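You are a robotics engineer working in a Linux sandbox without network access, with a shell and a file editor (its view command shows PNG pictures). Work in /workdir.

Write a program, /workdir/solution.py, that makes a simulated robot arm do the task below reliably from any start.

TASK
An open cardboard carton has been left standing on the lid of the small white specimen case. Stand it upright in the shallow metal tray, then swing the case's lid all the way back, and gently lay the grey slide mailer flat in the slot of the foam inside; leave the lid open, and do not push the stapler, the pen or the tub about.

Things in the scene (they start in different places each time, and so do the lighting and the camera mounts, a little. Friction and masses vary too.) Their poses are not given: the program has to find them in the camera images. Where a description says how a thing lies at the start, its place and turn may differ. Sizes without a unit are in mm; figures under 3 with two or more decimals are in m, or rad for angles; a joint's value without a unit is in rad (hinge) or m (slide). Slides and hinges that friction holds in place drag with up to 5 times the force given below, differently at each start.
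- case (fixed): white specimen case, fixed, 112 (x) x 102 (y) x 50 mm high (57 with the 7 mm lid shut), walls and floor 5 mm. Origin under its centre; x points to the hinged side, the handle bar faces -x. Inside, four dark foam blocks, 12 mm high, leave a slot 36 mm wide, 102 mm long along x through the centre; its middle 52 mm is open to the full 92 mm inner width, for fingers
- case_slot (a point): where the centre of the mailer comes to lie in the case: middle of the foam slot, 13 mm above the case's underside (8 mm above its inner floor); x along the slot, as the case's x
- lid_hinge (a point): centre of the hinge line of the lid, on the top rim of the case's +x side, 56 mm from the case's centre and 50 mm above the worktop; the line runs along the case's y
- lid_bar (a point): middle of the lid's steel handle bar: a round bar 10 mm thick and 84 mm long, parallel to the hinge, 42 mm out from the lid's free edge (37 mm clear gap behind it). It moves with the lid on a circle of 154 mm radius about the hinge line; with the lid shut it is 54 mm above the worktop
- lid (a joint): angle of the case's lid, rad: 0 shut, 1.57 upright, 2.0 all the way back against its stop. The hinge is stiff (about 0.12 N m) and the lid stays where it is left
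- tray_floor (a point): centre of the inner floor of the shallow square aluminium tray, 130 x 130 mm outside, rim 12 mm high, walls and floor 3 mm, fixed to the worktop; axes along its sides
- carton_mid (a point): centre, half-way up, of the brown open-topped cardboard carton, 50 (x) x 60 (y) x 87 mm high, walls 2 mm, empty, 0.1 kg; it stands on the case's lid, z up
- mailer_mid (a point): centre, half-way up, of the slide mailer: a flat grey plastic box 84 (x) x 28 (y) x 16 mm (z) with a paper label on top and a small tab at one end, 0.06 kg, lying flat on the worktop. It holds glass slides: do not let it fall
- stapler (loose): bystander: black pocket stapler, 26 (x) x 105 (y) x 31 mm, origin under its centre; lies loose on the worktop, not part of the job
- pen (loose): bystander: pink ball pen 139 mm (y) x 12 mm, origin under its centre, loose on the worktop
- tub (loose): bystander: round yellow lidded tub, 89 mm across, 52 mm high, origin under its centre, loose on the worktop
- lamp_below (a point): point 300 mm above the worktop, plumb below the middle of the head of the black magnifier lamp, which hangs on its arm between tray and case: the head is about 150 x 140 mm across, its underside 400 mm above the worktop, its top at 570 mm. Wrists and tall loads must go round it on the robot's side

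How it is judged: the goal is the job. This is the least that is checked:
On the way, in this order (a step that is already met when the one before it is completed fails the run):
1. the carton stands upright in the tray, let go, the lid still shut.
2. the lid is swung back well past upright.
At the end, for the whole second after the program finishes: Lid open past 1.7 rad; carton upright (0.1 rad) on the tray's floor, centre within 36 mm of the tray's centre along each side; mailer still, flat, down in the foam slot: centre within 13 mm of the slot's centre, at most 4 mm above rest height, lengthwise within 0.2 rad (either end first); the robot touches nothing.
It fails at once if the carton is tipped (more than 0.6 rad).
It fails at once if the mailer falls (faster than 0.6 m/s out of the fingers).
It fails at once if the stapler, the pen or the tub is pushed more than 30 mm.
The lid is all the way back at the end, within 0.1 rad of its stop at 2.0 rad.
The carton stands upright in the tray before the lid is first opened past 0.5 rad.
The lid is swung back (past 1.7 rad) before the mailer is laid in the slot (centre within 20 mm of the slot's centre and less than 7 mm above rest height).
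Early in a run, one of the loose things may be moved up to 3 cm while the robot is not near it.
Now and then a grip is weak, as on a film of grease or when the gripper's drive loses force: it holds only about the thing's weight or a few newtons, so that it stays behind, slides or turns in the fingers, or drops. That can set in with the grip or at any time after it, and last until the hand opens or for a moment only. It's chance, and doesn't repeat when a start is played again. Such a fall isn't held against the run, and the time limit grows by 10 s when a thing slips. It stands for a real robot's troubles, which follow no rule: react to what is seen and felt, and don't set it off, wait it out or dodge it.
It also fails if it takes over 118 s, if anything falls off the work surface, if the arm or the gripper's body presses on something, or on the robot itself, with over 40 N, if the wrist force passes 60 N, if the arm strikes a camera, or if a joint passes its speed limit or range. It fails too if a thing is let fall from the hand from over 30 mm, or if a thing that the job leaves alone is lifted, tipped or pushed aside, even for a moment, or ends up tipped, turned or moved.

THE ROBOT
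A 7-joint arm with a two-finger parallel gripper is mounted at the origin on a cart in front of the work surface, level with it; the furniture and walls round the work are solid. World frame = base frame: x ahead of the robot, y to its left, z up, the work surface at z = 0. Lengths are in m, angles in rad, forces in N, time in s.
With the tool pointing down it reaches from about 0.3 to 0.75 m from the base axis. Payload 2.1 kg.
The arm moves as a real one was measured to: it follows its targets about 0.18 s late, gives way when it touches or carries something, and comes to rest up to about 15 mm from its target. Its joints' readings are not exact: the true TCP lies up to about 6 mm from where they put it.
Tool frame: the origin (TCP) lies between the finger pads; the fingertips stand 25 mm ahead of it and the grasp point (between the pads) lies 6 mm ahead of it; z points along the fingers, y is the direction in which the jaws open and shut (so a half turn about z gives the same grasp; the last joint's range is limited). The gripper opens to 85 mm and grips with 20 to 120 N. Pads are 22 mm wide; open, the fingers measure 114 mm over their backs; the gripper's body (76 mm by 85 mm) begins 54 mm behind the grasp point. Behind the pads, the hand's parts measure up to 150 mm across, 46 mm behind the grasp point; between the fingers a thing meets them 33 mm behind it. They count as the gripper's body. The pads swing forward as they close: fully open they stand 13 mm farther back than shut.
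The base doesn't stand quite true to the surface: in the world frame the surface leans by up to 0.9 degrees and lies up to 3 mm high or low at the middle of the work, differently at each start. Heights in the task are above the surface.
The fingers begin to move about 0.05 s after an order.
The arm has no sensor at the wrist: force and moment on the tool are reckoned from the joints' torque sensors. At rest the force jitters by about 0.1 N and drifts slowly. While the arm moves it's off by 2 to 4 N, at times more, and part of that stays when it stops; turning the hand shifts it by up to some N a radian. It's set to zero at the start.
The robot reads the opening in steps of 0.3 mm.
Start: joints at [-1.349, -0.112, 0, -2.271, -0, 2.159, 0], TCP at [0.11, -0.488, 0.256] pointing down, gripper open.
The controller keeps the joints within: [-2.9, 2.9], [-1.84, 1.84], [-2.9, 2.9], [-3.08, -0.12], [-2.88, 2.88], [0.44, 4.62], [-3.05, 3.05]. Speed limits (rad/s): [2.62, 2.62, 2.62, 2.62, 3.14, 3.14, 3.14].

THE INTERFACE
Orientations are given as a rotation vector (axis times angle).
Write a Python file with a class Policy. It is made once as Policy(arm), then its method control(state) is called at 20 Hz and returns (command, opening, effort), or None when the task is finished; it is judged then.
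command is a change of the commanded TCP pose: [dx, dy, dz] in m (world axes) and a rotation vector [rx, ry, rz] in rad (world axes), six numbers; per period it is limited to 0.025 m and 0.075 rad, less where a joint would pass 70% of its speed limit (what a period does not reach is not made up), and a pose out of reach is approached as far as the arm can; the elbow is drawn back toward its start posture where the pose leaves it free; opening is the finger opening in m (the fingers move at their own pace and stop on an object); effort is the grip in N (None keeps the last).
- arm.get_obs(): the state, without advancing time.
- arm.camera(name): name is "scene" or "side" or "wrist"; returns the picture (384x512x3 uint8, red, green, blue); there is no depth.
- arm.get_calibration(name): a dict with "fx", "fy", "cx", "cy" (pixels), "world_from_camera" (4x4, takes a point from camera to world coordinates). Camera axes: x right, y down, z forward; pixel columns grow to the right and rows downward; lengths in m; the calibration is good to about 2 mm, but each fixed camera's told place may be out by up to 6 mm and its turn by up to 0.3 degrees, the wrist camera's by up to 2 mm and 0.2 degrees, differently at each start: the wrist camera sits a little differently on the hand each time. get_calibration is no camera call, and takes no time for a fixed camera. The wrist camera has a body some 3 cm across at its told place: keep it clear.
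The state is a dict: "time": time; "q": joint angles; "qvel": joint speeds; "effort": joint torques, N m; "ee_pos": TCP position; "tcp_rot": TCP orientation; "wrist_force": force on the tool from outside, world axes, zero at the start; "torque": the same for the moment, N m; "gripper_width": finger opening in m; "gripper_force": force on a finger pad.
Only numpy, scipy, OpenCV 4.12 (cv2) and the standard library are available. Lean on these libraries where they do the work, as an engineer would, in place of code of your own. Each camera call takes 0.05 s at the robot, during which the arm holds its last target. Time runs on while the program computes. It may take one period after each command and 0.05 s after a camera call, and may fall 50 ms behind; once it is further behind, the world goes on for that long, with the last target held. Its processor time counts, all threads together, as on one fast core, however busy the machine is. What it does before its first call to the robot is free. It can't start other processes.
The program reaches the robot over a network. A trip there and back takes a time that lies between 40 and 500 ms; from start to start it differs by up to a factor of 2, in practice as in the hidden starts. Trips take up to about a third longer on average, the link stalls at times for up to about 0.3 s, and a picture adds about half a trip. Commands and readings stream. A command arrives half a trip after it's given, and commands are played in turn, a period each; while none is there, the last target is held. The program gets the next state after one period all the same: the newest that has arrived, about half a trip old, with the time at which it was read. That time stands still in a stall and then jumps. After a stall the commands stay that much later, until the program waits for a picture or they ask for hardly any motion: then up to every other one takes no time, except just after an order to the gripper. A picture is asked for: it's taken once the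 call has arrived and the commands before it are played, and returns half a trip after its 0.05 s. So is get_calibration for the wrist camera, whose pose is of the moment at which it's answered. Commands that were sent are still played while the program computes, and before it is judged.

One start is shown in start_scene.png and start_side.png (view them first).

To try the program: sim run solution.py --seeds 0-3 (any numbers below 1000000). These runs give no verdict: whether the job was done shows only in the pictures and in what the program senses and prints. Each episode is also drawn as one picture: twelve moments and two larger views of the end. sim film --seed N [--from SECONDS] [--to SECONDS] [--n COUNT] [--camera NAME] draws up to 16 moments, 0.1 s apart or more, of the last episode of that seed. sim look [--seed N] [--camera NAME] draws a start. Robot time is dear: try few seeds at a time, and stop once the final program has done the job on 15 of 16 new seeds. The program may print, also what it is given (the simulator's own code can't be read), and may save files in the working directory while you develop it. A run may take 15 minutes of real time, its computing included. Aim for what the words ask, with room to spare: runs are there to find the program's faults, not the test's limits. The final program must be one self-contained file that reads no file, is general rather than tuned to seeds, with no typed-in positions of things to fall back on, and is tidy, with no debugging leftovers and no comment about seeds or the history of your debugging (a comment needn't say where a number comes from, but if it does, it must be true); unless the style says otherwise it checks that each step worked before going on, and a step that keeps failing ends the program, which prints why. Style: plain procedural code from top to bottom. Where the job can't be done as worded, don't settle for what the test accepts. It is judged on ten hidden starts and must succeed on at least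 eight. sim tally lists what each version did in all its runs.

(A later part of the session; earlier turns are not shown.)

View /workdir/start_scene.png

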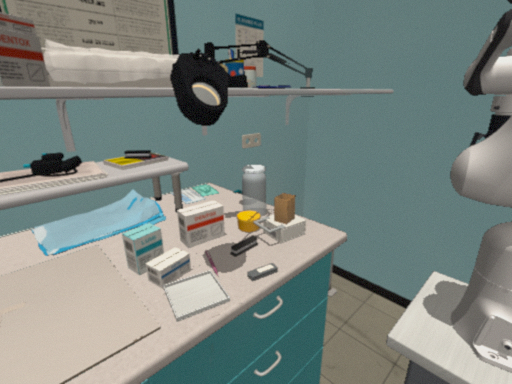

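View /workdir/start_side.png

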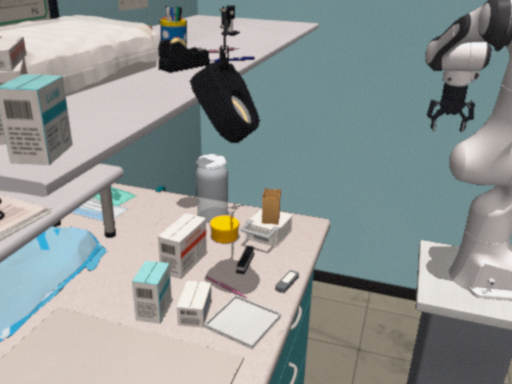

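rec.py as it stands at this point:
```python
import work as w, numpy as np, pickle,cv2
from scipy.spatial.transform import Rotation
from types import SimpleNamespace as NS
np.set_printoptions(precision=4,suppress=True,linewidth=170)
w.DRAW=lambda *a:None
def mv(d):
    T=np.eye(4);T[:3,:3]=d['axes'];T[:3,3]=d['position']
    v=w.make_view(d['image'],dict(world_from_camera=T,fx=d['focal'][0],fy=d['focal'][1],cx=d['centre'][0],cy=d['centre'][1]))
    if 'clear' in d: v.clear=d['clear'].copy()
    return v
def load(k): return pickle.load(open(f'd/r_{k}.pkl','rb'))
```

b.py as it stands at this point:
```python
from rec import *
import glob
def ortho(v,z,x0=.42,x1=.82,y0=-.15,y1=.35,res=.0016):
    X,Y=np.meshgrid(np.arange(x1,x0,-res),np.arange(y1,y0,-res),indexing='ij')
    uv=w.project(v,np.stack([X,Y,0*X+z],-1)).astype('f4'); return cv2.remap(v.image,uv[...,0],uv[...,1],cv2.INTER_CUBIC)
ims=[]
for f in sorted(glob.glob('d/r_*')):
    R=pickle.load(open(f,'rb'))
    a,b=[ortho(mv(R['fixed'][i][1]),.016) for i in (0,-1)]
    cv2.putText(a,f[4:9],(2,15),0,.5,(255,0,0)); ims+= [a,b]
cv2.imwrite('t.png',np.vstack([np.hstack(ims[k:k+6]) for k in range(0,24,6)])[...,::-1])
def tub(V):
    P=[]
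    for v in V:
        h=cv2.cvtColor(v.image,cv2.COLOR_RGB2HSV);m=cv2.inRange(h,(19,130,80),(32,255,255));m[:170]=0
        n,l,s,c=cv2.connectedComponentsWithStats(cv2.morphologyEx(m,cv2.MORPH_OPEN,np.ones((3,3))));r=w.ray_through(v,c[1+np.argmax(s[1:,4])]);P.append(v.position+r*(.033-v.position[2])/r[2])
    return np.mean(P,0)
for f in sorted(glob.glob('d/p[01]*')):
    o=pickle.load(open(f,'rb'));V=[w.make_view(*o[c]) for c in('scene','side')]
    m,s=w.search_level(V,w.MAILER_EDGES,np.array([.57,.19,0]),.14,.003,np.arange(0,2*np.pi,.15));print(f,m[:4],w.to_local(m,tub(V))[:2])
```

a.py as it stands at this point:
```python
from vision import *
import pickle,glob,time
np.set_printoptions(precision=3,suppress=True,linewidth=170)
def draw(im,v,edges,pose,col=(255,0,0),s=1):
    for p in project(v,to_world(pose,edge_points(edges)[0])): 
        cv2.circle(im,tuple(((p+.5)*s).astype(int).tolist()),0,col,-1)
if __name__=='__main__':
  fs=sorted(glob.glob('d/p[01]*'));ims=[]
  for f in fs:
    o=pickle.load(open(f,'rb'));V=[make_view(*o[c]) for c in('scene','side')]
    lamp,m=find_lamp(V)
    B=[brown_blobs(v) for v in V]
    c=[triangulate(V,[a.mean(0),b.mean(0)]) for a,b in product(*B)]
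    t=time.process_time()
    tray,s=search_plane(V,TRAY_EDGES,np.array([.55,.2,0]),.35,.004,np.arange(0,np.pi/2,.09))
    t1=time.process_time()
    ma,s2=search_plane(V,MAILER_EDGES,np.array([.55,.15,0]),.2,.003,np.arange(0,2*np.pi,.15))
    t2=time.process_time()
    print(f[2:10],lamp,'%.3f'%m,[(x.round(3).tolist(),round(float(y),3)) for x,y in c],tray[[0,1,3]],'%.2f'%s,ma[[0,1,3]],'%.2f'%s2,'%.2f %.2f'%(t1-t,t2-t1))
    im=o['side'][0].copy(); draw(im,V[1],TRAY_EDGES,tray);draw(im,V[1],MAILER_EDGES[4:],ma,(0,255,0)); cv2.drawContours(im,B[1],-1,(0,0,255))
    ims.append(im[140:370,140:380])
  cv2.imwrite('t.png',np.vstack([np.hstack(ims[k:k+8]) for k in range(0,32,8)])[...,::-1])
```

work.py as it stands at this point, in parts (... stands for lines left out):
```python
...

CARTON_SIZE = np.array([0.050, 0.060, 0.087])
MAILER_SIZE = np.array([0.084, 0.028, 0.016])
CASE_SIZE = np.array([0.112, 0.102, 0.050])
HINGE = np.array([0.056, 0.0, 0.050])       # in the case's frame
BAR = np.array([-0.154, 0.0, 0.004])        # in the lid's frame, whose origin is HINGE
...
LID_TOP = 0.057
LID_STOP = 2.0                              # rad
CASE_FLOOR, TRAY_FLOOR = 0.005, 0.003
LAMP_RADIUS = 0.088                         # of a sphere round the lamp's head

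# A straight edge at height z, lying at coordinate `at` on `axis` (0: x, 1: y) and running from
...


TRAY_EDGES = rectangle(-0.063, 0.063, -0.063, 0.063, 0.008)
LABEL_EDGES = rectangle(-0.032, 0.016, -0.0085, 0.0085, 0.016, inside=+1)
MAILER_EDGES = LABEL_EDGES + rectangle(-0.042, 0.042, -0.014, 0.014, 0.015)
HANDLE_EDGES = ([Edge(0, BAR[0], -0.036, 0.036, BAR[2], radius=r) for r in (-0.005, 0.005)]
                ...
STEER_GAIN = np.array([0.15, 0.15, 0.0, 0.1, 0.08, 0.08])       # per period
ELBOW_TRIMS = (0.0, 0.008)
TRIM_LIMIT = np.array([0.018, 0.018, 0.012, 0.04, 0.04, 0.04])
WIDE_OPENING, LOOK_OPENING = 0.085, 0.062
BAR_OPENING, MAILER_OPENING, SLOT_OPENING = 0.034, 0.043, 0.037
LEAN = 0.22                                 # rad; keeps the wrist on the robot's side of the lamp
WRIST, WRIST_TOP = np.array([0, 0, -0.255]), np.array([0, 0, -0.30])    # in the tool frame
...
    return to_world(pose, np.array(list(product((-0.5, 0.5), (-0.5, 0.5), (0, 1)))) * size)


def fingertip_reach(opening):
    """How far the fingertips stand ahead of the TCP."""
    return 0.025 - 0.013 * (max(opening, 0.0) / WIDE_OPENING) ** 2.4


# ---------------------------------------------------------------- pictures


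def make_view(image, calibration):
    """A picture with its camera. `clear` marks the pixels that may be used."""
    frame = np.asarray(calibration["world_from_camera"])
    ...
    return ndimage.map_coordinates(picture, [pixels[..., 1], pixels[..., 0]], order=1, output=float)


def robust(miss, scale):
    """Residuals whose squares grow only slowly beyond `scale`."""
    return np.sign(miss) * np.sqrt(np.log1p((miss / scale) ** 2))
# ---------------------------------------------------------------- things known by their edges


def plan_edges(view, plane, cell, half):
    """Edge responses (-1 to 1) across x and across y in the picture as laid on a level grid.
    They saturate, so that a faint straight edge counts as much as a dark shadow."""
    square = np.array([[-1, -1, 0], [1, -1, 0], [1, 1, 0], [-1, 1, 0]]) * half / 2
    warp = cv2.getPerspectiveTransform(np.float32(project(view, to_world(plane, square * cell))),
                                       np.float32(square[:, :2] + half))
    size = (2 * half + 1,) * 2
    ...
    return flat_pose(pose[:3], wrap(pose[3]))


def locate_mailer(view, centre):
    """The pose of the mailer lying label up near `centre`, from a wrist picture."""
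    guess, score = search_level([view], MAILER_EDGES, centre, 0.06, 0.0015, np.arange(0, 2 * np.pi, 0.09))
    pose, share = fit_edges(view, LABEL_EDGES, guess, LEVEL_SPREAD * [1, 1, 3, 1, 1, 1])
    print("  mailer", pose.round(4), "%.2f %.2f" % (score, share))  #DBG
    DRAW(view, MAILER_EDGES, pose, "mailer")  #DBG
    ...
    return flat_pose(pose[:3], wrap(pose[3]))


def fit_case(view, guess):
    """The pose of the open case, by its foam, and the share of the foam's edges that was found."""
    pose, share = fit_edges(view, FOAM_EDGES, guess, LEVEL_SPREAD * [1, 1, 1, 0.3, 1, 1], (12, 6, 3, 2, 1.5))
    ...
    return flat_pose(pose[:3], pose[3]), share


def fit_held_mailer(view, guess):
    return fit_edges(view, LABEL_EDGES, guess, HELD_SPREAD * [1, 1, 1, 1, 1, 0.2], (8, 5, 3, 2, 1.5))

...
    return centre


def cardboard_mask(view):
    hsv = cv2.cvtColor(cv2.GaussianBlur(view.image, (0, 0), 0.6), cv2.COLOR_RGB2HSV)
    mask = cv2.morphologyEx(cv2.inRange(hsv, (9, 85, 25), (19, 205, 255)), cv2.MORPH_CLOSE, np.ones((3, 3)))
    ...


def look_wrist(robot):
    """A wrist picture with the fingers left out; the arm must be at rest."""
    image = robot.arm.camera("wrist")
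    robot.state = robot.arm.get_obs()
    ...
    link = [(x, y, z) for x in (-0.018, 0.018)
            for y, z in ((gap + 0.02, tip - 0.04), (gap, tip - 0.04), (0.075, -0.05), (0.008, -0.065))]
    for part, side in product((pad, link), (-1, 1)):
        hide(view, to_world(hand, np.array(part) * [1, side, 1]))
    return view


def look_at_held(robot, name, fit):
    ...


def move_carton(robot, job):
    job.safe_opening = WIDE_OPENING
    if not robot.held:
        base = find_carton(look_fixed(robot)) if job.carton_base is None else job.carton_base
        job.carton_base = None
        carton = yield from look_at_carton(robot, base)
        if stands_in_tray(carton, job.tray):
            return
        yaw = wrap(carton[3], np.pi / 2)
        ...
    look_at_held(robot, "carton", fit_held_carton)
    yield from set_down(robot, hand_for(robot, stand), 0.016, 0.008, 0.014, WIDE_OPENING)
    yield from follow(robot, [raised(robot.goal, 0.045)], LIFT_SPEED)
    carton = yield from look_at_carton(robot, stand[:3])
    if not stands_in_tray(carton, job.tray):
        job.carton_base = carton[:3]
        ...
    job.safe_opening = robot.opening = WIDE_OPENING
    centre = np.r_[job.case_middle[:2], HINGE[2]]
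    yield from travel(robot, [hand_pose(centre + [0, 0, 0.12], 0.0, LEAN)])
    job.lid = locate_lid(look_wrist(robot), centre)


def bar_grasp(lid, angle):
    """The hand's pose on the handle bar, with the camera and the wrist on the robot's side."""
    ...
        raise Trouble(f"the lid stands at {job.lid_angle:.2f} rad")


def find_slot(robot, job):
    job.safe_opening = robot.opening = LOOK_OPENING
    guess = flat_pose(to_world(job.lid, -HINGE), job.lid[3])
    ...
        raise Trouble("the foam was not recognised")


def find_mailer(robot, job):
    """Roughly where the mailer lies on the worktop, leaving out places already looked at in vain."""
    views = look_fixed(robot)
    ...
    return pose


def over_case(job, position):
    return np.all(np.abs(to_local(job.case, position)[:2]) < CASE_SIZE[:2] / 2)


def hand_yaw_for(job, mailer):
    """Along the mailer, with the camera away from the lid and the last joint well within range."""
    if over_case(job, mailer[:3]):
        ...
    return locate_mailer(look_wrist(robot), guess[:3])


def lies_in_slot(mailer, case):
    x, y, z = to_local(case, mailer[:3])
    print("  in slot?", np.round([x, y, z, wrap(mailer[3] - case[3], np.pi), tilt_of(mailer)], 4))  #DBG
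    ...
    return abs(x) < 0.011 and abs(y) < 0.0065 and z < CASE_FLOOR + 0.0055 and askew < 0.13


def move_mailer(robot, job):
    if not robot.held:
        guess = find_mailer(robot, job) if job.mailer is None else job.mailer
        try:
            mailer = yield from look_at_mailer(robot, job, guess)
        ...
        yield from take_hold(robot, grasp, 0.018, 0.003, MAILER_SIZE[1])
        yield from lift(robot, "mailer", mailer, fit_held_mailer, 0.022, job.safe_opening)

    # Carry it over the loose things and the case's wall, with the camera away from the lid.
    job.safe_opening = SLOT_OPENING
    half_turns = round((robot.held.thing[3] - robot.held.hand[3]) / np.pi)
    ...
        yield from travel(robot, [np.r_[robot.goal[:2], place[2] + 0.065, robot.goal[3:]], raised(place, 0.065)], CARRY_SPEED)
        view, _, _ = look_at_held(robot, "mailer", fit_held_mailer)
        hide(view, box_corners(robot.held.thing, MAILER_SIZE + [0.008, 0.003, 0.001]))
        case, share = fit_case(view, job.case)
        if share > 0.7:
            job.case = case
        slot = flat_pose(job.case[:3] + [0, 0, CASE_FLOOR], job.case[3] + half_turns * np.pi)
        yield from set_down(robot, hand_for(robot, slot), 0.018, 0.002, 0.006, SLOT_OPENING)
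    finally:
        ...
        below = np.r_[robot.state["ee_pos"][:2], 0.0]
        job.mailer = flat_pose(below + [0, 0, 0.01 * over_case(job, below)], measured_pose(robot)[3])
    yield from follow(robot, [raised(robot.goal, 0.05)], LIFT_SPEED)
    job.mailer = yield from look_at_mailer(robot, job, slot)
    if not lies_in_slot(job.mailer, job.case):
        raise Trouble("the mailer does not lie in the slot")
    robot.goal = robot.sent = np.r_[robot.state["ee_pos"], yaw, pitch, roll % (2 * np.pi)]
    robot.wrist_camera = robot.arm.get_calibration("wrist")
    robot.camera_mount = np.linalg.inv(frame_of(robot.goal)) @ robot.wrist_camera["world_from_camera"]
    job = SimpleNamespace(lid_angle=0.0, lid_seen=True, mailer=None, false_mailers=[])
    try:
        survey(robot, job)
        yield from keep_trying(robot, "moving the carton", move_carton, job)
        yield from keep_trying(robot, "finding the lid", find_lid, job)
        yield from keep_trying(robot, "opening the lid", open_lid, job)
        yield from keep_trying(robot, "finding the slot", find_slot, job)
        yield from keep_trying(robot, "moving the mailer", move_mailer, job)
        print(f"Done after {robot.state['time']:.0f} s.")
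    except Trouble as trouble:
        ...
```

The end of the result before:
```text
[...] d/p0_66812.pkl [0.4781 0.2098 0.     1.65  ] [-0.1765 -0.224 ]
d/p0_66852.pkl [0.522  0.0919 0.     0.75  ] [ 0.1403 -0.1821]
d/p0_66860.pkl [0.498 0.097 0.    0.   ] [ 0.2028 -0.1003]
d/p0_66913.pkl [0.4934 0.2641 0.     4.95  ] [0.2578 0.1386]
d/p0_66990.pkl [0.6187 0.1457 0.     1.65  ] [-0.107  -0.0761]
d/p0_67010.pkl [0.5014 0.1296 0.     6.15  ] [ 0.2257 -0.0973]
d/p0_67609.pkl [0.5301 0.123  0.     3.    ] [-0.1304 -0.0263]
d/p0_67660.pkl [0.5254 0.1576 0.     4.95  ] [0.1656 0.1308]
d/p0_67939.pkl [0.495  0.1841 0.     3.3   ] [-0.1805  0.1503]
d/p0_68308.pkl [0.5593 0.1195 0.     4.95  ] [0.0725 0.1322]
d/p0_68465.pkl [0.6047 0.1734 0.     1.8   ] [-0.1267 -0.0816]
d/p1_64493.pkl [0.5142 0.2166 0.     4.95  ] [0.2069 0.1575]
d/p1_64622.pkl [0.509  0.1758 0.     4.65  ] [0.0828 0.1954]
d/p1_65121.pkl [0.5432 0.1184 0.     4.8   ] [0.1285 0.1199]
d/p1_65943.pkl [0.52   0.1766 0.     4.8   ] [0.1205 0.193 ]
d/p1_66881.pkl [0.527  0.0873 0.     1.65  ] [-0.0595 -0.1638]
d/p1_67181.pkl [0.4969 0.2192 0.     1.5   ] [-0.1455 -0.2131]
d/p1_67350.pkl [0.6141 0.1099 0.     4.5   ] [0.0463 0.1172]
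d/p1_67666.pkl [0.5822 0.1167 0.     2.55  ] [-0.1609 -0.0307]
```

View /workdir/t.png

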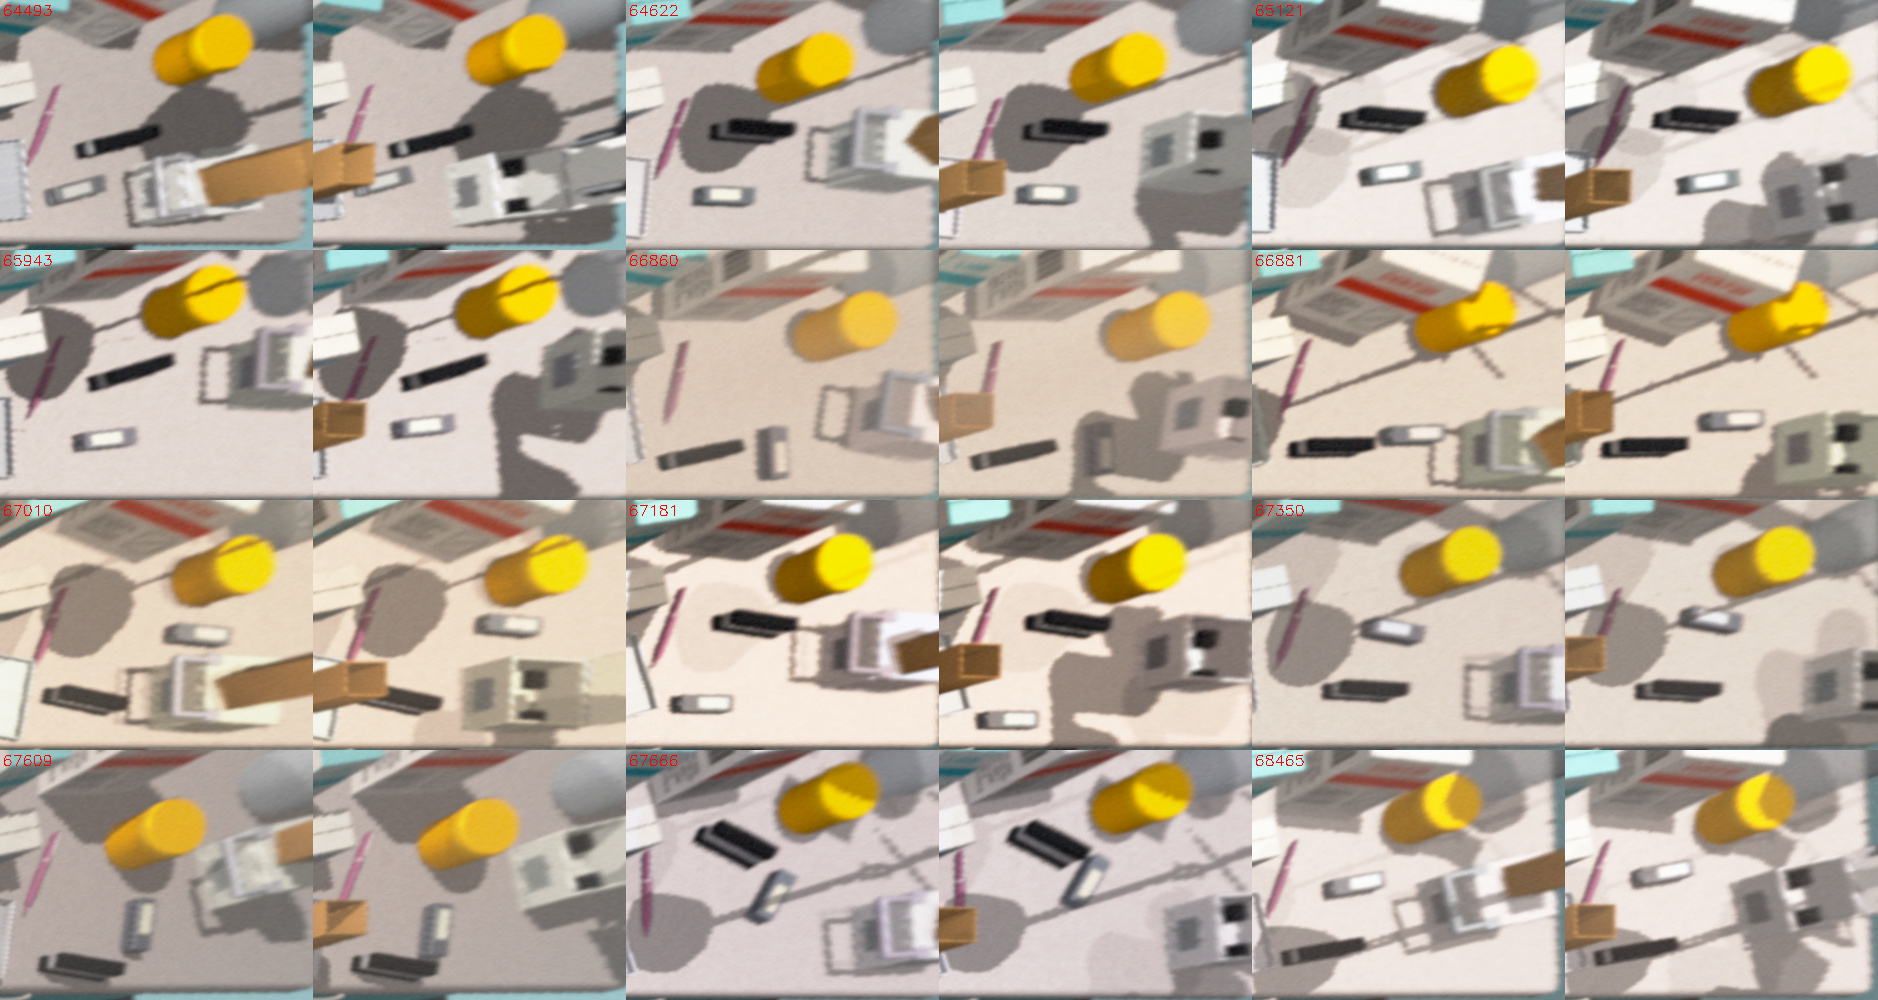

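```bash
cd /workdir; python3 - <<'E'
s=open('work.py').read()
def rep(a,b):
    global s
    assert s.count(a)==1,(s.count(a),a)
    s=s.replace(a,b)
def between(a,b,new):
    global s
    i=s.index(a); j=s.index(b,i); s=s[:i]+new+s[j:]
between("def plan_edges(","    gx, gy =",'''def plan_edges(view, plane, cell, half):
    """Edge responses (-1 to 1) across x and across y in the picture as laid on a level grid.
    They saturate, so that a faint straight edge counts as much as a dark shadow."""
    plan, clear = (plan_of(view, picture, plane, cell, half) for picture in (view.log_grey, view.clear))
''')
rep("def robust(",'''def plan_of(view, picture, plane, cell, half):
    """The picture laid on a square grid in the plane, `half` cells to each side of its origin."""
    square = np.array([[-1, -1, 0], [1, -1, 0], [1, 1, 0], [-1, 1, 0]]) * 10.0
    warp = cv2.getPerspectiveTransform(np.float32(project(view, to_world(plane, square * cell))),
                                       np.float32(square[:, :2] + half))
    return cv2.warpPerspective(picture, warp, (2 * half + 1,) * 2)


def robust(''')
rep("def cardboard_mask(",'''def mailer_template(view, plane, cell):
    """Log brightness of a mailer on a bright worktop, as laid on the grid of its top face."""
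    fine, half = 0.0005, np.array([19, 10])
    size = np.int32((2 * half + 1) * cell / fine + 0.5)
    eye = to_local(plane, view.position)
    top = box_corners(np.zeros(6), MAILER_SIZE)[::2, :2]
    foot = top + eye[:2] * MAILER_SIZE[2] / (eye[2] + MAILER_SIZE[2])
    label = np.array(list(product(LABEL_X, LABEL_Y)))
    template = np.zeros(size[::-1], np.float32)
    for corners, brightness in ((np.vstack([top, foot]), -0.9), (top, -0.55), (label, 0.1)):
        cv2.fillConvexPoly(template, cv2.convexHull(np.int32(corners / fine + size / 2)), brightness)
    return cv2.GaussianBlur(cv2.resize(template, 2 * half + 1, interpolation=cv2.INTER_AREA), (0, 0), 0.8)


def find_mailer(views, centre, reach):
    """Roughly where the mailer lies on the worktop within `reach` of `centre`, by its looks."""
    cell = 0.003
    half = int(reach / cell) + 19
    best_pose, best_score = None, -np.inf
    for yaw in np.arange(0, 2 * np.pi, 0.15):
        plane = raised(flat_pose(centre, yaw), MAILER_SIZE[2])
        score = 0
        for view in views:
            plan, clear = (plan_of(view, picture, plane, cell, half) for picture in (view.log_grey, view.clear))
            match = cv2.matchTemplate(plan, mailer_template(view, plane, cell), cv2.TM_CCOEFF_NORMED)[9:-9]
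            match = cv2.dilate(match * clear[19:-19, 19:-19], np.ones((3, 3)))
            score = score + cv2.GaussianBlur(match, (3, 3), 0)
        offsets = np.stack(np.meshgrid(*[np.arange(len(score)) - len(score) // 2] * 2), axis=-1) * cell
        score[np.linalg.norm(offsets, axis=-1) > reach] = 0
        _, top, _, (col, row) = cv2.minMaxLoc(score)
        if top > best_score:
            best_pose, best_score = flat_pose(to_world(plane, [*offsets[row, col], -MAILER_SIZE[2]]), yaw), top
    return best_pose, best_score / len(views)


def cardboard_mask(''')
rep("LABEL_EDGES = rectangle(-0.032, 0.016, -0.0085, 0.0085, 0.016, inside=+1)","LABEL_EDGES = rectangle(*LABEL_X, *LABEL_Y, 0.016, inside=+1)")
rep("CASE_SIZE = ","LABEL_X, LABEL_Y = (-0.032, 0.016), (-0.0085, 0.0085)           # of the label on the mailer\nCASE_SIZE = ")
rep("def find_mailer(robot, job)","def guess_mailer(robot, job)")
rep("find_mailer(robot, job) if","guess_mailer(robot, job) if")
open('work.py','w').write(s)
E
cat > b.py <<'E'
from rec import *
import glob,time
def two(V,c):
    t=time.time();m,s=w.find_mailer(V,c,.22);t=time.time()-t
    for v in V: w.hide(v,w.box_corners(m,w.MAILER_SIZE+.02))
    return m,s,w.find_mailer(V,c,.22),t
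for f in sorted(glob.glob('d/r_*')):
    R=pickle.load(open(f,'rb'));V=[mv(x) for x in R['fixed'][1 if f!='d/r_67010.pkl' else 2]]
    c=[d for d in R['draw'] if d[3]=='case'][0][2]; tr=[d for d in R['draw'] if d[3]=='mailer'][0 if f!='d/r_67010.pkl' else -1][2]
    for v in V: w.hide(v,w.box_corners(c,w.CASE_SIZE))
    m,s,(m2,s2),t=two(V,np.r_[(c[:2]+[.52,.39])/2,0]);print(f,m[:2]-tr[:2],'%.2f  %.2f next %.2f'%(w.wrap(m[3]-tr[3]),s,s2),m2[:2],'%.2f'%t)
ims=[]
for f in sorted(glob.glob('d/p[01]*')):
    o=pickle.load(open(f,'rb'));V=[w.make_view(*o[c]) for c in('scene','side')]
    m,s,(m2,s2),t=two(V,np.array([.54,.18,0]));print(f,m[:4],'%.2f next %.2f'%(s,s2))
    im=o['side'][0].copy();cv2.polylines(im,[cv2.convexHull(np.int32(w.project(V[1],w.box_corners(m,w.MAILER_SIZE+.02))))],1,(0,255,0));ims.append(im[170:340,140:380])
cv2.imwrite('t.png',np.vstack([np.hstack(ims[k:k+8]) for k in range(0,32,8)])[...,::-1])
E
python3 b.py
```

View /workdir/t.png

```text
d/r_64493.pkl [-0.1245  0.1451] 2.96  0.65 next 0.64 [0.6163 0.0798] 0.55
d/r_64622.pkl [-0.0105  0.0023] -0.04  0.81 next 0.75 [0.7111 0.0584] 0.55
d/r_65121.pkl [-0.0076  0.0025] -0.05  0.90 next 0.71 [0.6509 0.1173] 0.62
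d/r_65943.pkl [-0.0046 -0.0013] -0.03  0.92 next 0.76 [ 0.4667 -0.0407] 0.62
d/r_66860.pkl [ 0.1894 -0.0783] 0.87  0.74 next 0.71 [0.6324 0.2348] 0.48
d/r_66881.pkl [-0.0094  0.0046] 0.04  0.93 next 0.68 [0.6064 0.2663] 0.64
d/r_67010.pkl [-0.0063 -0.0075] 0.02  0.68 next 0.68 [0.6984 0.168 ] 0.54
d/r_67181.pkl [-0.0019 -0.0035] 0.08  0.86 next 0.76 [0.7126 0.0368] 0.54
d/r_67350.pkl [-0.0082 -0.0028] -0.04  0.87 next 0.73 [0.7171 0.0371] 0.56
d/r_67609.pkl [-0.0436  0.0455] 1.46  0.75 next 0.74 [0.6288 0.066 ] 0.53
d/r_67666.pkl [-0.0017 -0.0054] -0.06  0.85 next 0.71 [0.5676 0.2124] 0.54
d/r_68465.pkl [-0.0137  0.0093] 0.06  0.84 next 0.67 [0.6302 0.2776] 0.55
d/p0_64169.pkl [0.6259 0.1619 0.     1.5   ] 0.91 next 0.78
d/p0_64335.pkl [0.4766 0.185  0.     1.35  ] 0.91 next 0.70
d/p0_64790.pkl [0.618 0.144 0.    1.35 ] 0.86 next 0.72
d/p0_64864.pkl [0.4723 0.1987 0.     1.65  ] 0.88 next 0.69
d/p0_65078.pkl [0.7061 0.0361 0.     3.75  ] 0.81 next 0.75
d/p0_65146.pkl [0.4154 0.0801 0.     1.8   ] 0.68 next 0.66
d/p0_65800.pkl [0.639  0.1287 0.     4.65  ] 0.89 next 0.71
d/p0_66155.pkl [0.4979 0.1887 0.     1.8   ] 0.91 next 0.85
d/p0_66161.pkl [0.5318 0.1444 0.     4.65  ] 0.86 next 0.75
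d/p0_66386.pkl [0.6155 0.1416 0.     1.5   ] 0.90 next 0.69
d/p0_66471.pkl [ 0.4891  0.236  -0.      0.15  ] 0.83 next 0.66
d/p0_66617.pkl [0.6398 0.178  0.     2.55  ] 0.87 next 0.71
d/p0_66733.pkl [0.6832 0.0631 0.     3.3   ] 0.74 next 0.70
d/p0_66812.pkl [0.4803 0.2114 0.     1.65  ] 0.91 next 0.74
d/p0_66852.pkl [0.5221 0.0936 0.     0.75  ] 0.94 next 0.72
d/p0_66860.pkl [0.501 0.096 0.    0.   ] 0.92 next 0.71
d/p0_66913.pkl [0.4919 0.264  0.     4.95  ] 0.92 next 0.70
d/p0_66990.pkl [0.6179 0.1471 0.     1.65  ] 0.89 next 0.73
d/p0_67010.pkl [0.6968 0.1663 0.     1.35  ] 0.70 next 0.66
d/p0_67609.pkl [0.6686 0.0904 0.     4.2   ] 0.72 next 0.71
d/p0_67660.pkl [0.5238 0.1576 0.     4.95  ] 0.90 next 0.84
d/p0_67939.pkl [0.4996 0.1857 0.     3.3   ] 0.92 next 0.69
d/p0_68308.pkl [0.7234 0.059  0.     3.45  ] 0.82 next 0.81
d/p0_68465.pkl [0.6046 0.1673 0.     1.8   ] 0.84 next 0.67
d/p1_64493.pkl [0.5126 0.2166 0.     4.95  ] 0.74 next 0.65
d/p1_64622.pkl [0.5097 0.1759 0.     4.65  ] 0.84 next 0.75
d/p1_65121.pkl [0.5423 0.12   0.     4.8   ] 0.87 next 0.73
d/p1_65943.pkl [0.5193 0.1752 0.     4.8   ] 0.93 next 0.68
d/p1_66881.pkl [0.5292 0.0889 0.     1.65  ] 0.91 next 0.66
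d/p1_67181.pkl [0.5008 0.219  0.     1.65  ] 0.88 next 0.74
d/p1_67350.pkl [0.6143 0.1118 0.     4.5   ] 0.92 next 0.71
d/p1_67666.pkl [0.5936 0.1087 0.     5.7   ] 0.85 next 0.70
```

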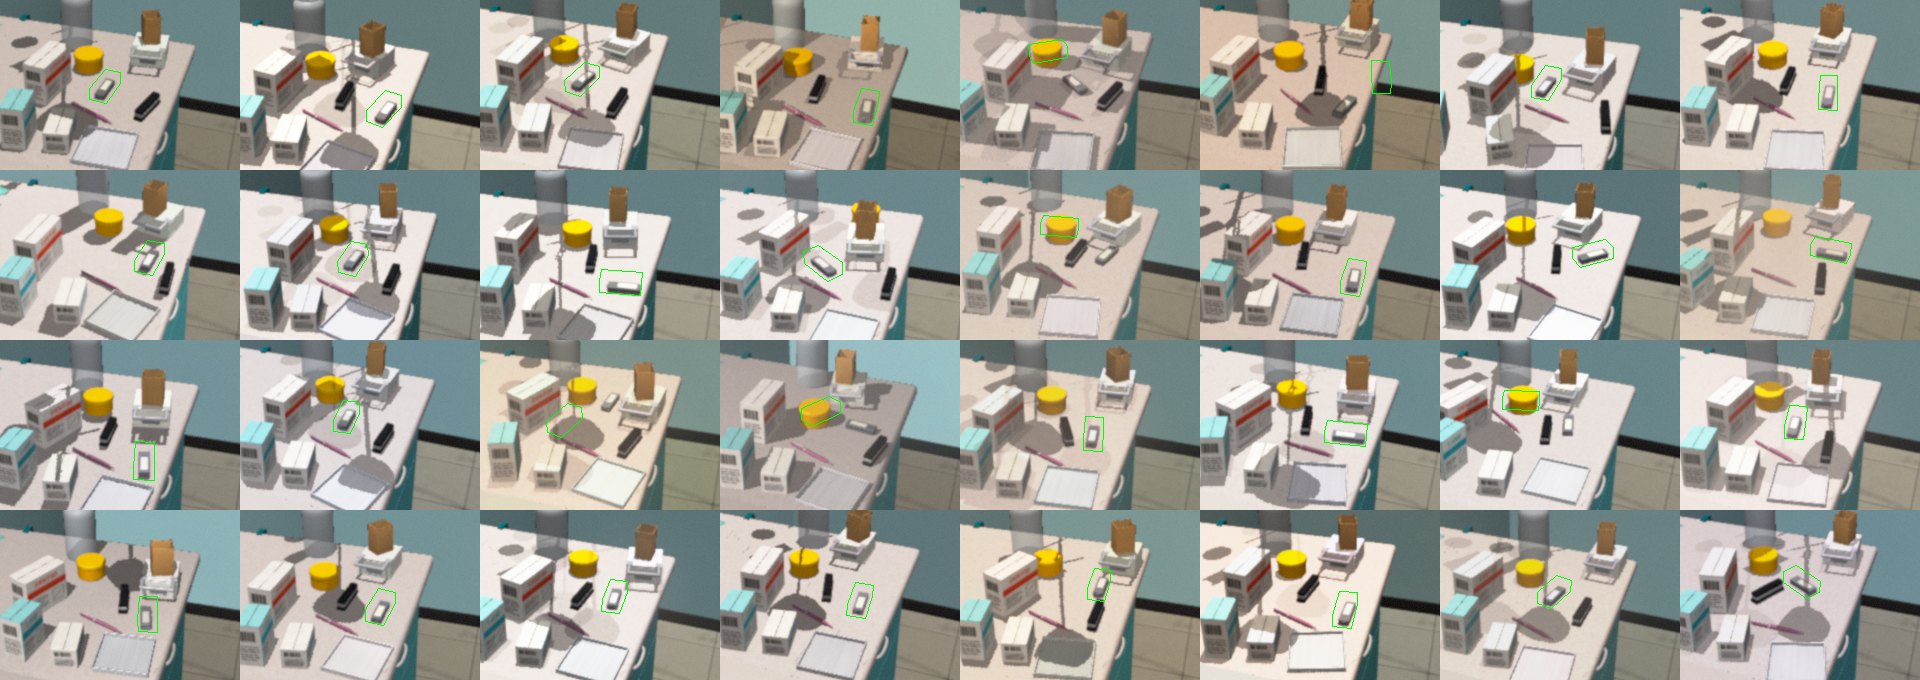

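```bash
cd /workdir; python3 - <<'E'
s=open('work.py').read()
def rep(a,b):
    global s
    assert s.count(a)==1,(s.count(a),a)
    s=s.replace(a,b)
def between(a,b,new):
    global s
    i=s.index(a); j=s.index(b,i); s=s[:i]+new+s[j:]
between("def mailer_template(","def cardboard_mask(",'''def find_neighbours(view, mailer):
    """Points on the tops of the tub, the stapler and the pen, as far as a wrist picture shows them."""
    hue, saturation, value = cv2.split(cv2.cvtColor(cv2.blur(view.image, (3, 3)), cv2.COLOR_RGB2HSV))
    black = value < np.percentile(value[view.clear == 0], 20) + 22       # as dark as the hand
    hide(view, box_corners(mailer, MAILER_SIZE + 0.004))
    cell, half, points = 0.002, 80, []
    for mask, height in (((hue > 14) & (hue < 35) & (saturation > 120), TUB_HEIGHT),
                         (black, STAPLER_HEIGHT), ((hue > 150) & (saturation > 80), PEN_HEIGHT)):
        mask = cv2.morphologyEx(np.uint8(mask) * view.clear, cv2.MORPH_OPEN, np.ones((5, 5)))
        top = plan_of(view, mask, raised(mailer, height), cell, half)
        low = plan_of(view, mask | (1 - view.clear), raised(mailer, 0.4 * height), cell, half)
        cells = np.argwhere(top & low)[:, ::-1] - half
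        points.append(to_world(mailer, np.c_[cells * cell, np.full(len(cells), height)]))
    return np.vstack(points)


''')
rep("LABEL_X, LABEL_Y = (-0.032, 0.016), (-0.0085, 0.0085)           # of the label on the mailer\n","TRAY_SIZE = np.array([0.130, 0.130, 0.012])\n")
rep("rectangle(*LABEL_X, *LABEL_Y, 0.016,","rectangle(-0.032, 0.016, -0.0085, 0.0085, 0.016,")
rep("LAMP_RADIUS = ","TUB_HEIGHT, STAPLER_HEIGHT, PEN_HEIGHT = 0.052, 0.031, 0.012\nLAMP_RADIUS = ")
rep("TRIES = 4\n",'''# The hand's outline at rising heights above the fingertips: its half-width along the pads, and
# how far it stands out behind a pad's face.
HAND_RISE = (0.0, 0.020, 0.037, 0.051, 0.073)
HAND_HALF_WIDTH = (0.011, 0.014, 0.015, 0.019, 0.040)
HAND_BACK = (0.010, 0.0145, 0.022, 0.033, 0.040)
TRIES = 4
''')
rep("WIDE_OPENING, LOOK_OPENING = 0.085, 0.062\nBAR_OPENING, MAILER_OPENING, SLOT_OPENING = 0.034, 0.043, 0.037","WIDE_OPENING, BAR_OPENING, MAILER_OPENING, SLOT_OPENING = 0.085, 0.034, 0.042, 0.036")
rep("def fingertip_reach(",'''def box_top(pose, size):
    """Points about 3 mm apart all over the top of a box."""
    xs, ys = (np.linspace(-side / 2, side / 2, int(side / 0.003)) for side in size[:2])
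    return to_world(pose, list(product(xs, ys, size[2:])))


def fingertip_reach(''')
rep('''

# ---------------------------------------------------------------- pictures
''','''

def hand_gap(tops, hand, opening):
    """Least level distance from the upright hand to things whose tops are the given points."""
    x, y, z = to_local(hand, tops).T
    rise = fingertip_reach(opening) - z
    return np.min(np.maximum(abs(x) - np.interp(rise, HAND_RISE, HAND_HALF_WIDTH),
                             abs(y) - np.interp(rise, HAND_RISE, HAND_BACK) - opening / 2))


# ---------------------------------------------------------------- pictures
''')
rep('''def locate_mailer(view, centre):
    """The pose of the mailer lying label up near `centre`, from a wrist picture."""
    guess, score = search_level([view], MAILER_EDGES, centre, 0.06, 0.0015, np.arange(0, 2 * np.pi, 0.09))
''','''def locate_mailer(view, centre, reach, cell):
    """The pose of the mailer lying label up within `reach` of `centre`, from a wrist picture."""
    guess, score = search_level([view], MAILER_EDGES, centre, reach, cell, np.arange(0, 2 * np.pi, 0.1))
''')
rep('''        hide(view, to_world(hand, np.array(part) * [1, side, 1]))
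''','''        hide(view, to_world(hand, np.array(part) * [1, side, 1]))
    hide(view, to_world(hand, list(product((-0.025, 0.025), (-0.045, 0.045), (-0.04, -0.07)))))
''')
rep("with the fingers left out","with the hand left out")
rep('''    job.lid = locate_lid(look_wrist(robot), centre)
''','''    job.lid = locate_lid(look_wrist(robot), centre)
    job.case = flat_pose(to_world(job.lid, -HINGE), job.lid[3])
''')
between("def find_slot(","def over_case(",'''def search_for_mailer(robot, job):
    """Look over the worktop between case and tray from high up, from a new place each time."""
    share = (0.35, 0.6, 0.15)[job.searches % 3]
    job.searches += 1
    centre = np.r_[(job.case[:2] + job.tray[:2]) / 2, 0.0]
    spot = job.case[:2] + [0.6, share] * (job.tray[:2] - job.case[:2])
    robot.opening = WIDE_OPENING
    above = hand_pose(np.r_[spot, 0.28], 0.0, LEAN)
    yield from travel(robot, [np.r_[robot.goal[:2], max(robot.goal[2], 0.25), robot.goal[3:]], above])
    return locate_mailer(look_wrist(robot), centre, 0.22, 0.002)


''')
between("def hand_yaw_for(","def lies_in_slot(",'''def hand_at_mailer(job, mailer, along=0.0, turn=0.0, opening=MAILER_SIZE[1]):
    """The hand's pose with its fingertips just above the mailer's underside. Of its two yaws this
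    is the one with the camera away from the lid and the last joint well within its range."""
    middle = job.case[3] if over_case(job, mailer[:3]) else np.arctan2(mailer[1], mailer[0]) - 1.1
    return hand_pose(to_world(mailer, [along, 0, 0.003 + fingertip_reach(opening)]),
                     middle + wrap(mailer[3] + turn - middle, np.pi))


def look_at_mailer(robot, job, guess):
    robot.opening = WIDE_OPENING
    above = raised(hand_at_mailer(job, guess), 0.095)
    yield from travel(robot, [np.r_[robot.goal[:2], max(robot.goal[2], above[2]), robot.goal[3:]], above])
    view = look_wrist(robot)
    return view, locate_mailer(view, guess[:3], 0.06, 0.0015)


''')
between("def move_mailer(","    # Carry it over the loose things",'''def hover(robot, pose):
    """Come to rest over a pose on the worktop, as high as the lamp allows."""
    height = next((h for h in (0.06, 0.05, 0.04) if lamp_gap(robot, raised(pose, h)) > 0.018), 0.03)
    high = clear_of_lamp(robot, raised(pose, 0.075), 0.025)
    yield from follow(robot, [high, raised(pose, height)], CARRY_SPEED)
    yield from come_to_rest(robot)


def rise(robot, height):
    """Go straight up by `height`, or as far as the lamp allows."""
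    heights = [h for h in np.arange(height, 0.025, -0.005) if lamp_gap(robot, raised(robot.goal, h)) > 0.018]
    yield from follow(robot, [raised(robot.goal, max(heights, default=0.025))], LIFT_SPEED)


def plan_slide(job, view, mailer):
    """None if the fingers have room beside the mailer. Otherwise the hand's first and last pose
    for pushing it, end on with shut fingers, to where they have the most."""
    open_lid_box = flat_pose(to_world(job.lid, [0.035, 0, 0]), job.lid[3]), np.array([0.07, 0.102, 0.15])
    boxes = [(job.case, CASE_SIZE), (job.tray, TRAY_SIZE), (job.carton, CARTON_SIZE), open_lid_box]
    tops = np.vstack([find_neighbours(view, mailer)] + [box_top(*box) for box in boxes])
    best_room, best = hand_gap(tops, hand_at_mailer(job, mailer), MAILER_OPENING), None
    print("  room %.4f" % best_room)  #DBG
    TOPS(view, tops, mailer)  #DBG
    if best_room > 0.002:
        return None
    along, across, _ = to_local(mailer, tops).T
    for distance, way in product(np.arange(0.02, 0.115, 0.01), (-1, 1)):
        if to_world(mailer, [way * distance, 0, 0])[0] < min(mailer[0], job.tray[0]) - 0.015:
            continue                        # towards the worktop's front edge
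        pusher = [hand_at_mailer(job, mailer, way * s, np.pi / 2, 0.0)
                  for s in np.linspace(-0.066, distance - 0.053, 8)]
        lane = np.maximum(abs(along - way * distance / 2) - (distance + MAILER_SIZE[0]) / 2,
                          abs(across) - MAILER_SIZE[1] / 2)
        room = min(0.01, lane.min(), min(hand_gap(tops, pose, 0.0) for pose in pusher) + 0.004,
                   hand_gap(tops, hand_at_mailer(job, mailer, way * distance), MAILER_OPENING) - 0.004)
        if room > max(best_room, 0.0) + 0.001:
            best_room, best = room, (pusher[0], pusher[-1])
    print("  slide", best, best_room)  #DBG
    return best


def slide_mailer(robot, start, end):
    robot.opening = 0.0
    yield from hover(robot, start)
    if (yield from descend(robot, start, 0.02, 0.004)):
        raise Trouble("the fingers came down on something")
    yield from pause(robot, 0.3)
    yield from follow(robot, [end], DESCENT_SPEED)
    yield from come_to_rest(robot)
    give_way(robot)
    yield from rise(robot, 0.06)


def move_mailer(robot, job):
    if not robot.held:
        job.safe_opening = robot.opening if robot.opening else MAILER_OPENING
        guess = (yield from search_for_mailer(robot, job)) if job.mailer is None else job.mailer
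        job.mailer = None
        view, mailer = yield from look_at_mailer(robot, job, guess)
        if lies_in_slot(mailer, job.case):
            return
        job.mailer, inside = mailer, over_case(job, mailer[:3])
        slide = None if inside else plan_slide(job, view, mailer)
        if slide:
            print("The mailer is hemmed in; sliding it clear.")
            job.safe_opening = 0.0
            yield from slide_mailer(robot, *slide)
            _, mailer = yield from look_at_mailer(robot, job, mailer + slide[1] - slide[0])
            job.mailer = mailer
        job.safe_opening = robot.opening = SLOT_OPENING if inside else MAILER_OPENING
        grasp = hand_at_mailer(job, mailer)
        yield from hover(robot, grasp)
        yield from take_hold(robot, grasp, 0.018, 0.003, MAILER_SIZE[1])
        yield from lift(robot, "mailer", mailer, fit_held_mailer, 0.022, job.safe_opening)

''')
rep("        job.safe_opening = robot.opening if robot.opening else MAILER_OPENING\n","        job.safe_opening = WIDE_OPENING\n")
rep('''        case, share = fit_case(view, job.case)
        if share > 0.7:
            job.case = case
''','''        job.case = locate_case(view, job.case)
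''')
between("def fit_case(","def fit_held_mailer",'''def locate_case(view, guess):
    """The pose of the open case, by its foam, from a wrist picture."""
    pose, share = fit_edges(view, FOAM_EDGES, guess, LEVEL_SPREAD * [1, 1, 1, 0.3, 1, 1], (12, 6, 3, 2, 1.5))
    print("  case", (pose - guess).round(4), "%.2f" % share)  #DBG
    DRAW(view, FOAM_EDGES, pose, "case")  #DBG
    if share < 0.65:
        raise Trouble("the foam was not recognised")
    return flat_pose(pose[:3], pose[3])


''')
rep("    job.mailer = yield from look_at_mailer(robot, job, slot)","    _, job.mailer = yield from look_at_mailer(robot, job, slot)")
rep('''        yield from keep_trying(robot, "finding the slot", find_slot, job)\n''','')
rep("false_mailers=[]","searches=0")
rep('''        carton = yield from look_at_carton(robot, base)
        if stands''','''        carton = job.carton = yield from look_at_carton(robot, base)
        if stands''')
rep("    carton = yield from look_at_carton(robot, stand[:3])","    carton = job.carton = yield from look_at_carton(robot, stand[:3])")
open('work.py','w').write(s)
E
cat >> devtail.py <<'E'
def TOPS(view, tops, mailer):
    REC.setdefault('tops', []).append((len(REC['draw']) - 1, tops, mailer))
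E
cat > b.py <<'E'
from rec import *
import glob
ims=[]
def TOPS(v,tops,m):
    im=v.image.copy()
    for p in w.project(v,tops): cv2.circle(im,tuple(np.int32(p).tolist()),0,(255,0,0),-1)
    cv2.drawContours(im,cv2.findContours(1-v.clear,cv2.RETR_LIST,cv2.CHAIN_APPROX_SIMPLE)[0],-1,(0,255,0)); ims.append(im)
w.TOPS=TOPS
rng=np.random.default_rng(0)
for f in sorted(glob.glob('d/r_*')):
    R=pickle.load(open(f,'rb'));D=R['draw'];print(f)
    lid=[d for d in D if d[3]=='lid'][0][2];lid=w.flat_pose(lid[:3],lid[3]); ca=[d for d in D if d[3]=='carton'][-1][2]
    job=NS(lid=lid,case=w.flat_pose(w.to_world(lid,-w.HINGE),lid[3]),carton=ca,tray=w.flat_pose(ca[:3]*[1,1,0],0))
    d=[d for d in D if d[3]=='mailer'][0 if f!='d/r_67010.pkl' else -1]; v=mv(d[0]); v.clear[325:]=0
    w.plan_slide(job,v,w.flat_pose(d[2][:3],d[2][3]))
    C=[d for d in D if d[3]=='case']
    if len(C)>1 and f!='d/r_64622.pkl':
        E=[]
        for k in range(8):
            g=job.case+np.r_[rng.uniform(-.004,.004,3),rng.uniform(-.02,.02),0,0]*(k>0)
            p,s=w.fit_edges(mv(C[1][0]),w.FOAM_EDGES,g,w.LEVEL_SPREAD*[1,1,1,.3,1,1],(12,6,3,2,1.5));E.append(np.r_[(p-C[0][2])[:3],w.wrap(p[3]-C[0][2][3]),s])
        print('  case',np.abs(E).max(0)[:4],np.min(E,0)[4])
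cv2.imwrite('t.png',np.vstack([np.hstack(ims[k:k+4]) for k in range(0,12,4)])[...,::-1])
E
python3 b.py
```

View /workdir/t.png

```text
d/r_64493.pkl
  room 0.0176
  case [0.0001 0.001  0.005  0.0031] 0.9583333333333334
d/r_64622.pkl
  room 0.0496
d/r_65121.pkl
  room 0.0376
  case [0.0002 0.0004 0.0012 0.0026] 0.8867924528301887
d/r_65943.pkl
  room 0.0216
  case [0.0001 0.0003 0.0053 0.0014] 0.9574468085106383
d/r_66860.pkl
  room 0.0556
  case [0.0001 0.0007 0.001  0.0031] 0.92
d/r_66881.pkl
  room 0.0567
  case [0.0001 0.0007 0.0035 0.0029] 0.98
d/r_67010.pkl
  room -0.0180
  slide (array([ 0.6232, -0.025 ,  0.0297, -0.0941, -0.    ,  3.1416]), array([ 0.631 ,  0.0576,  0.0297, -0.0941, -0.    ,  3.1416])) 0.009996954376681653
d/r_67181.pkl
  room 0.0653
  case [0.     0.0011 0.0005 0.0023] 0.9818181818181818
d/r_67350.pkl
  room 0.0007
  slide (array([ 0.6274,  0.0386,  0.0319, -0.1767, -0.    ,  3.1416]), array([ 0.6367,  0.0908,  0.0319, -0.1767, -0.    ,  3.1416])) 0.01
  case [0.     0.0004 0.0012 0.0034] 0.88
d/r_67609.pkl
  room 0.0416
  case [0.0004 0.0012 0.0016 0.0021] 0.9333333333333333
d/r_67666.pkl
  room -0.0044
  slide None -0.004372349859535742
  case [0.0001 0.0005 0.0011 0.0022] 0.8823529411764706
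d/r_68465.pkl
  room 0.0599
  case [0.0002 0.0001 0.0008 0.002 ] 0.9183673469387755
```

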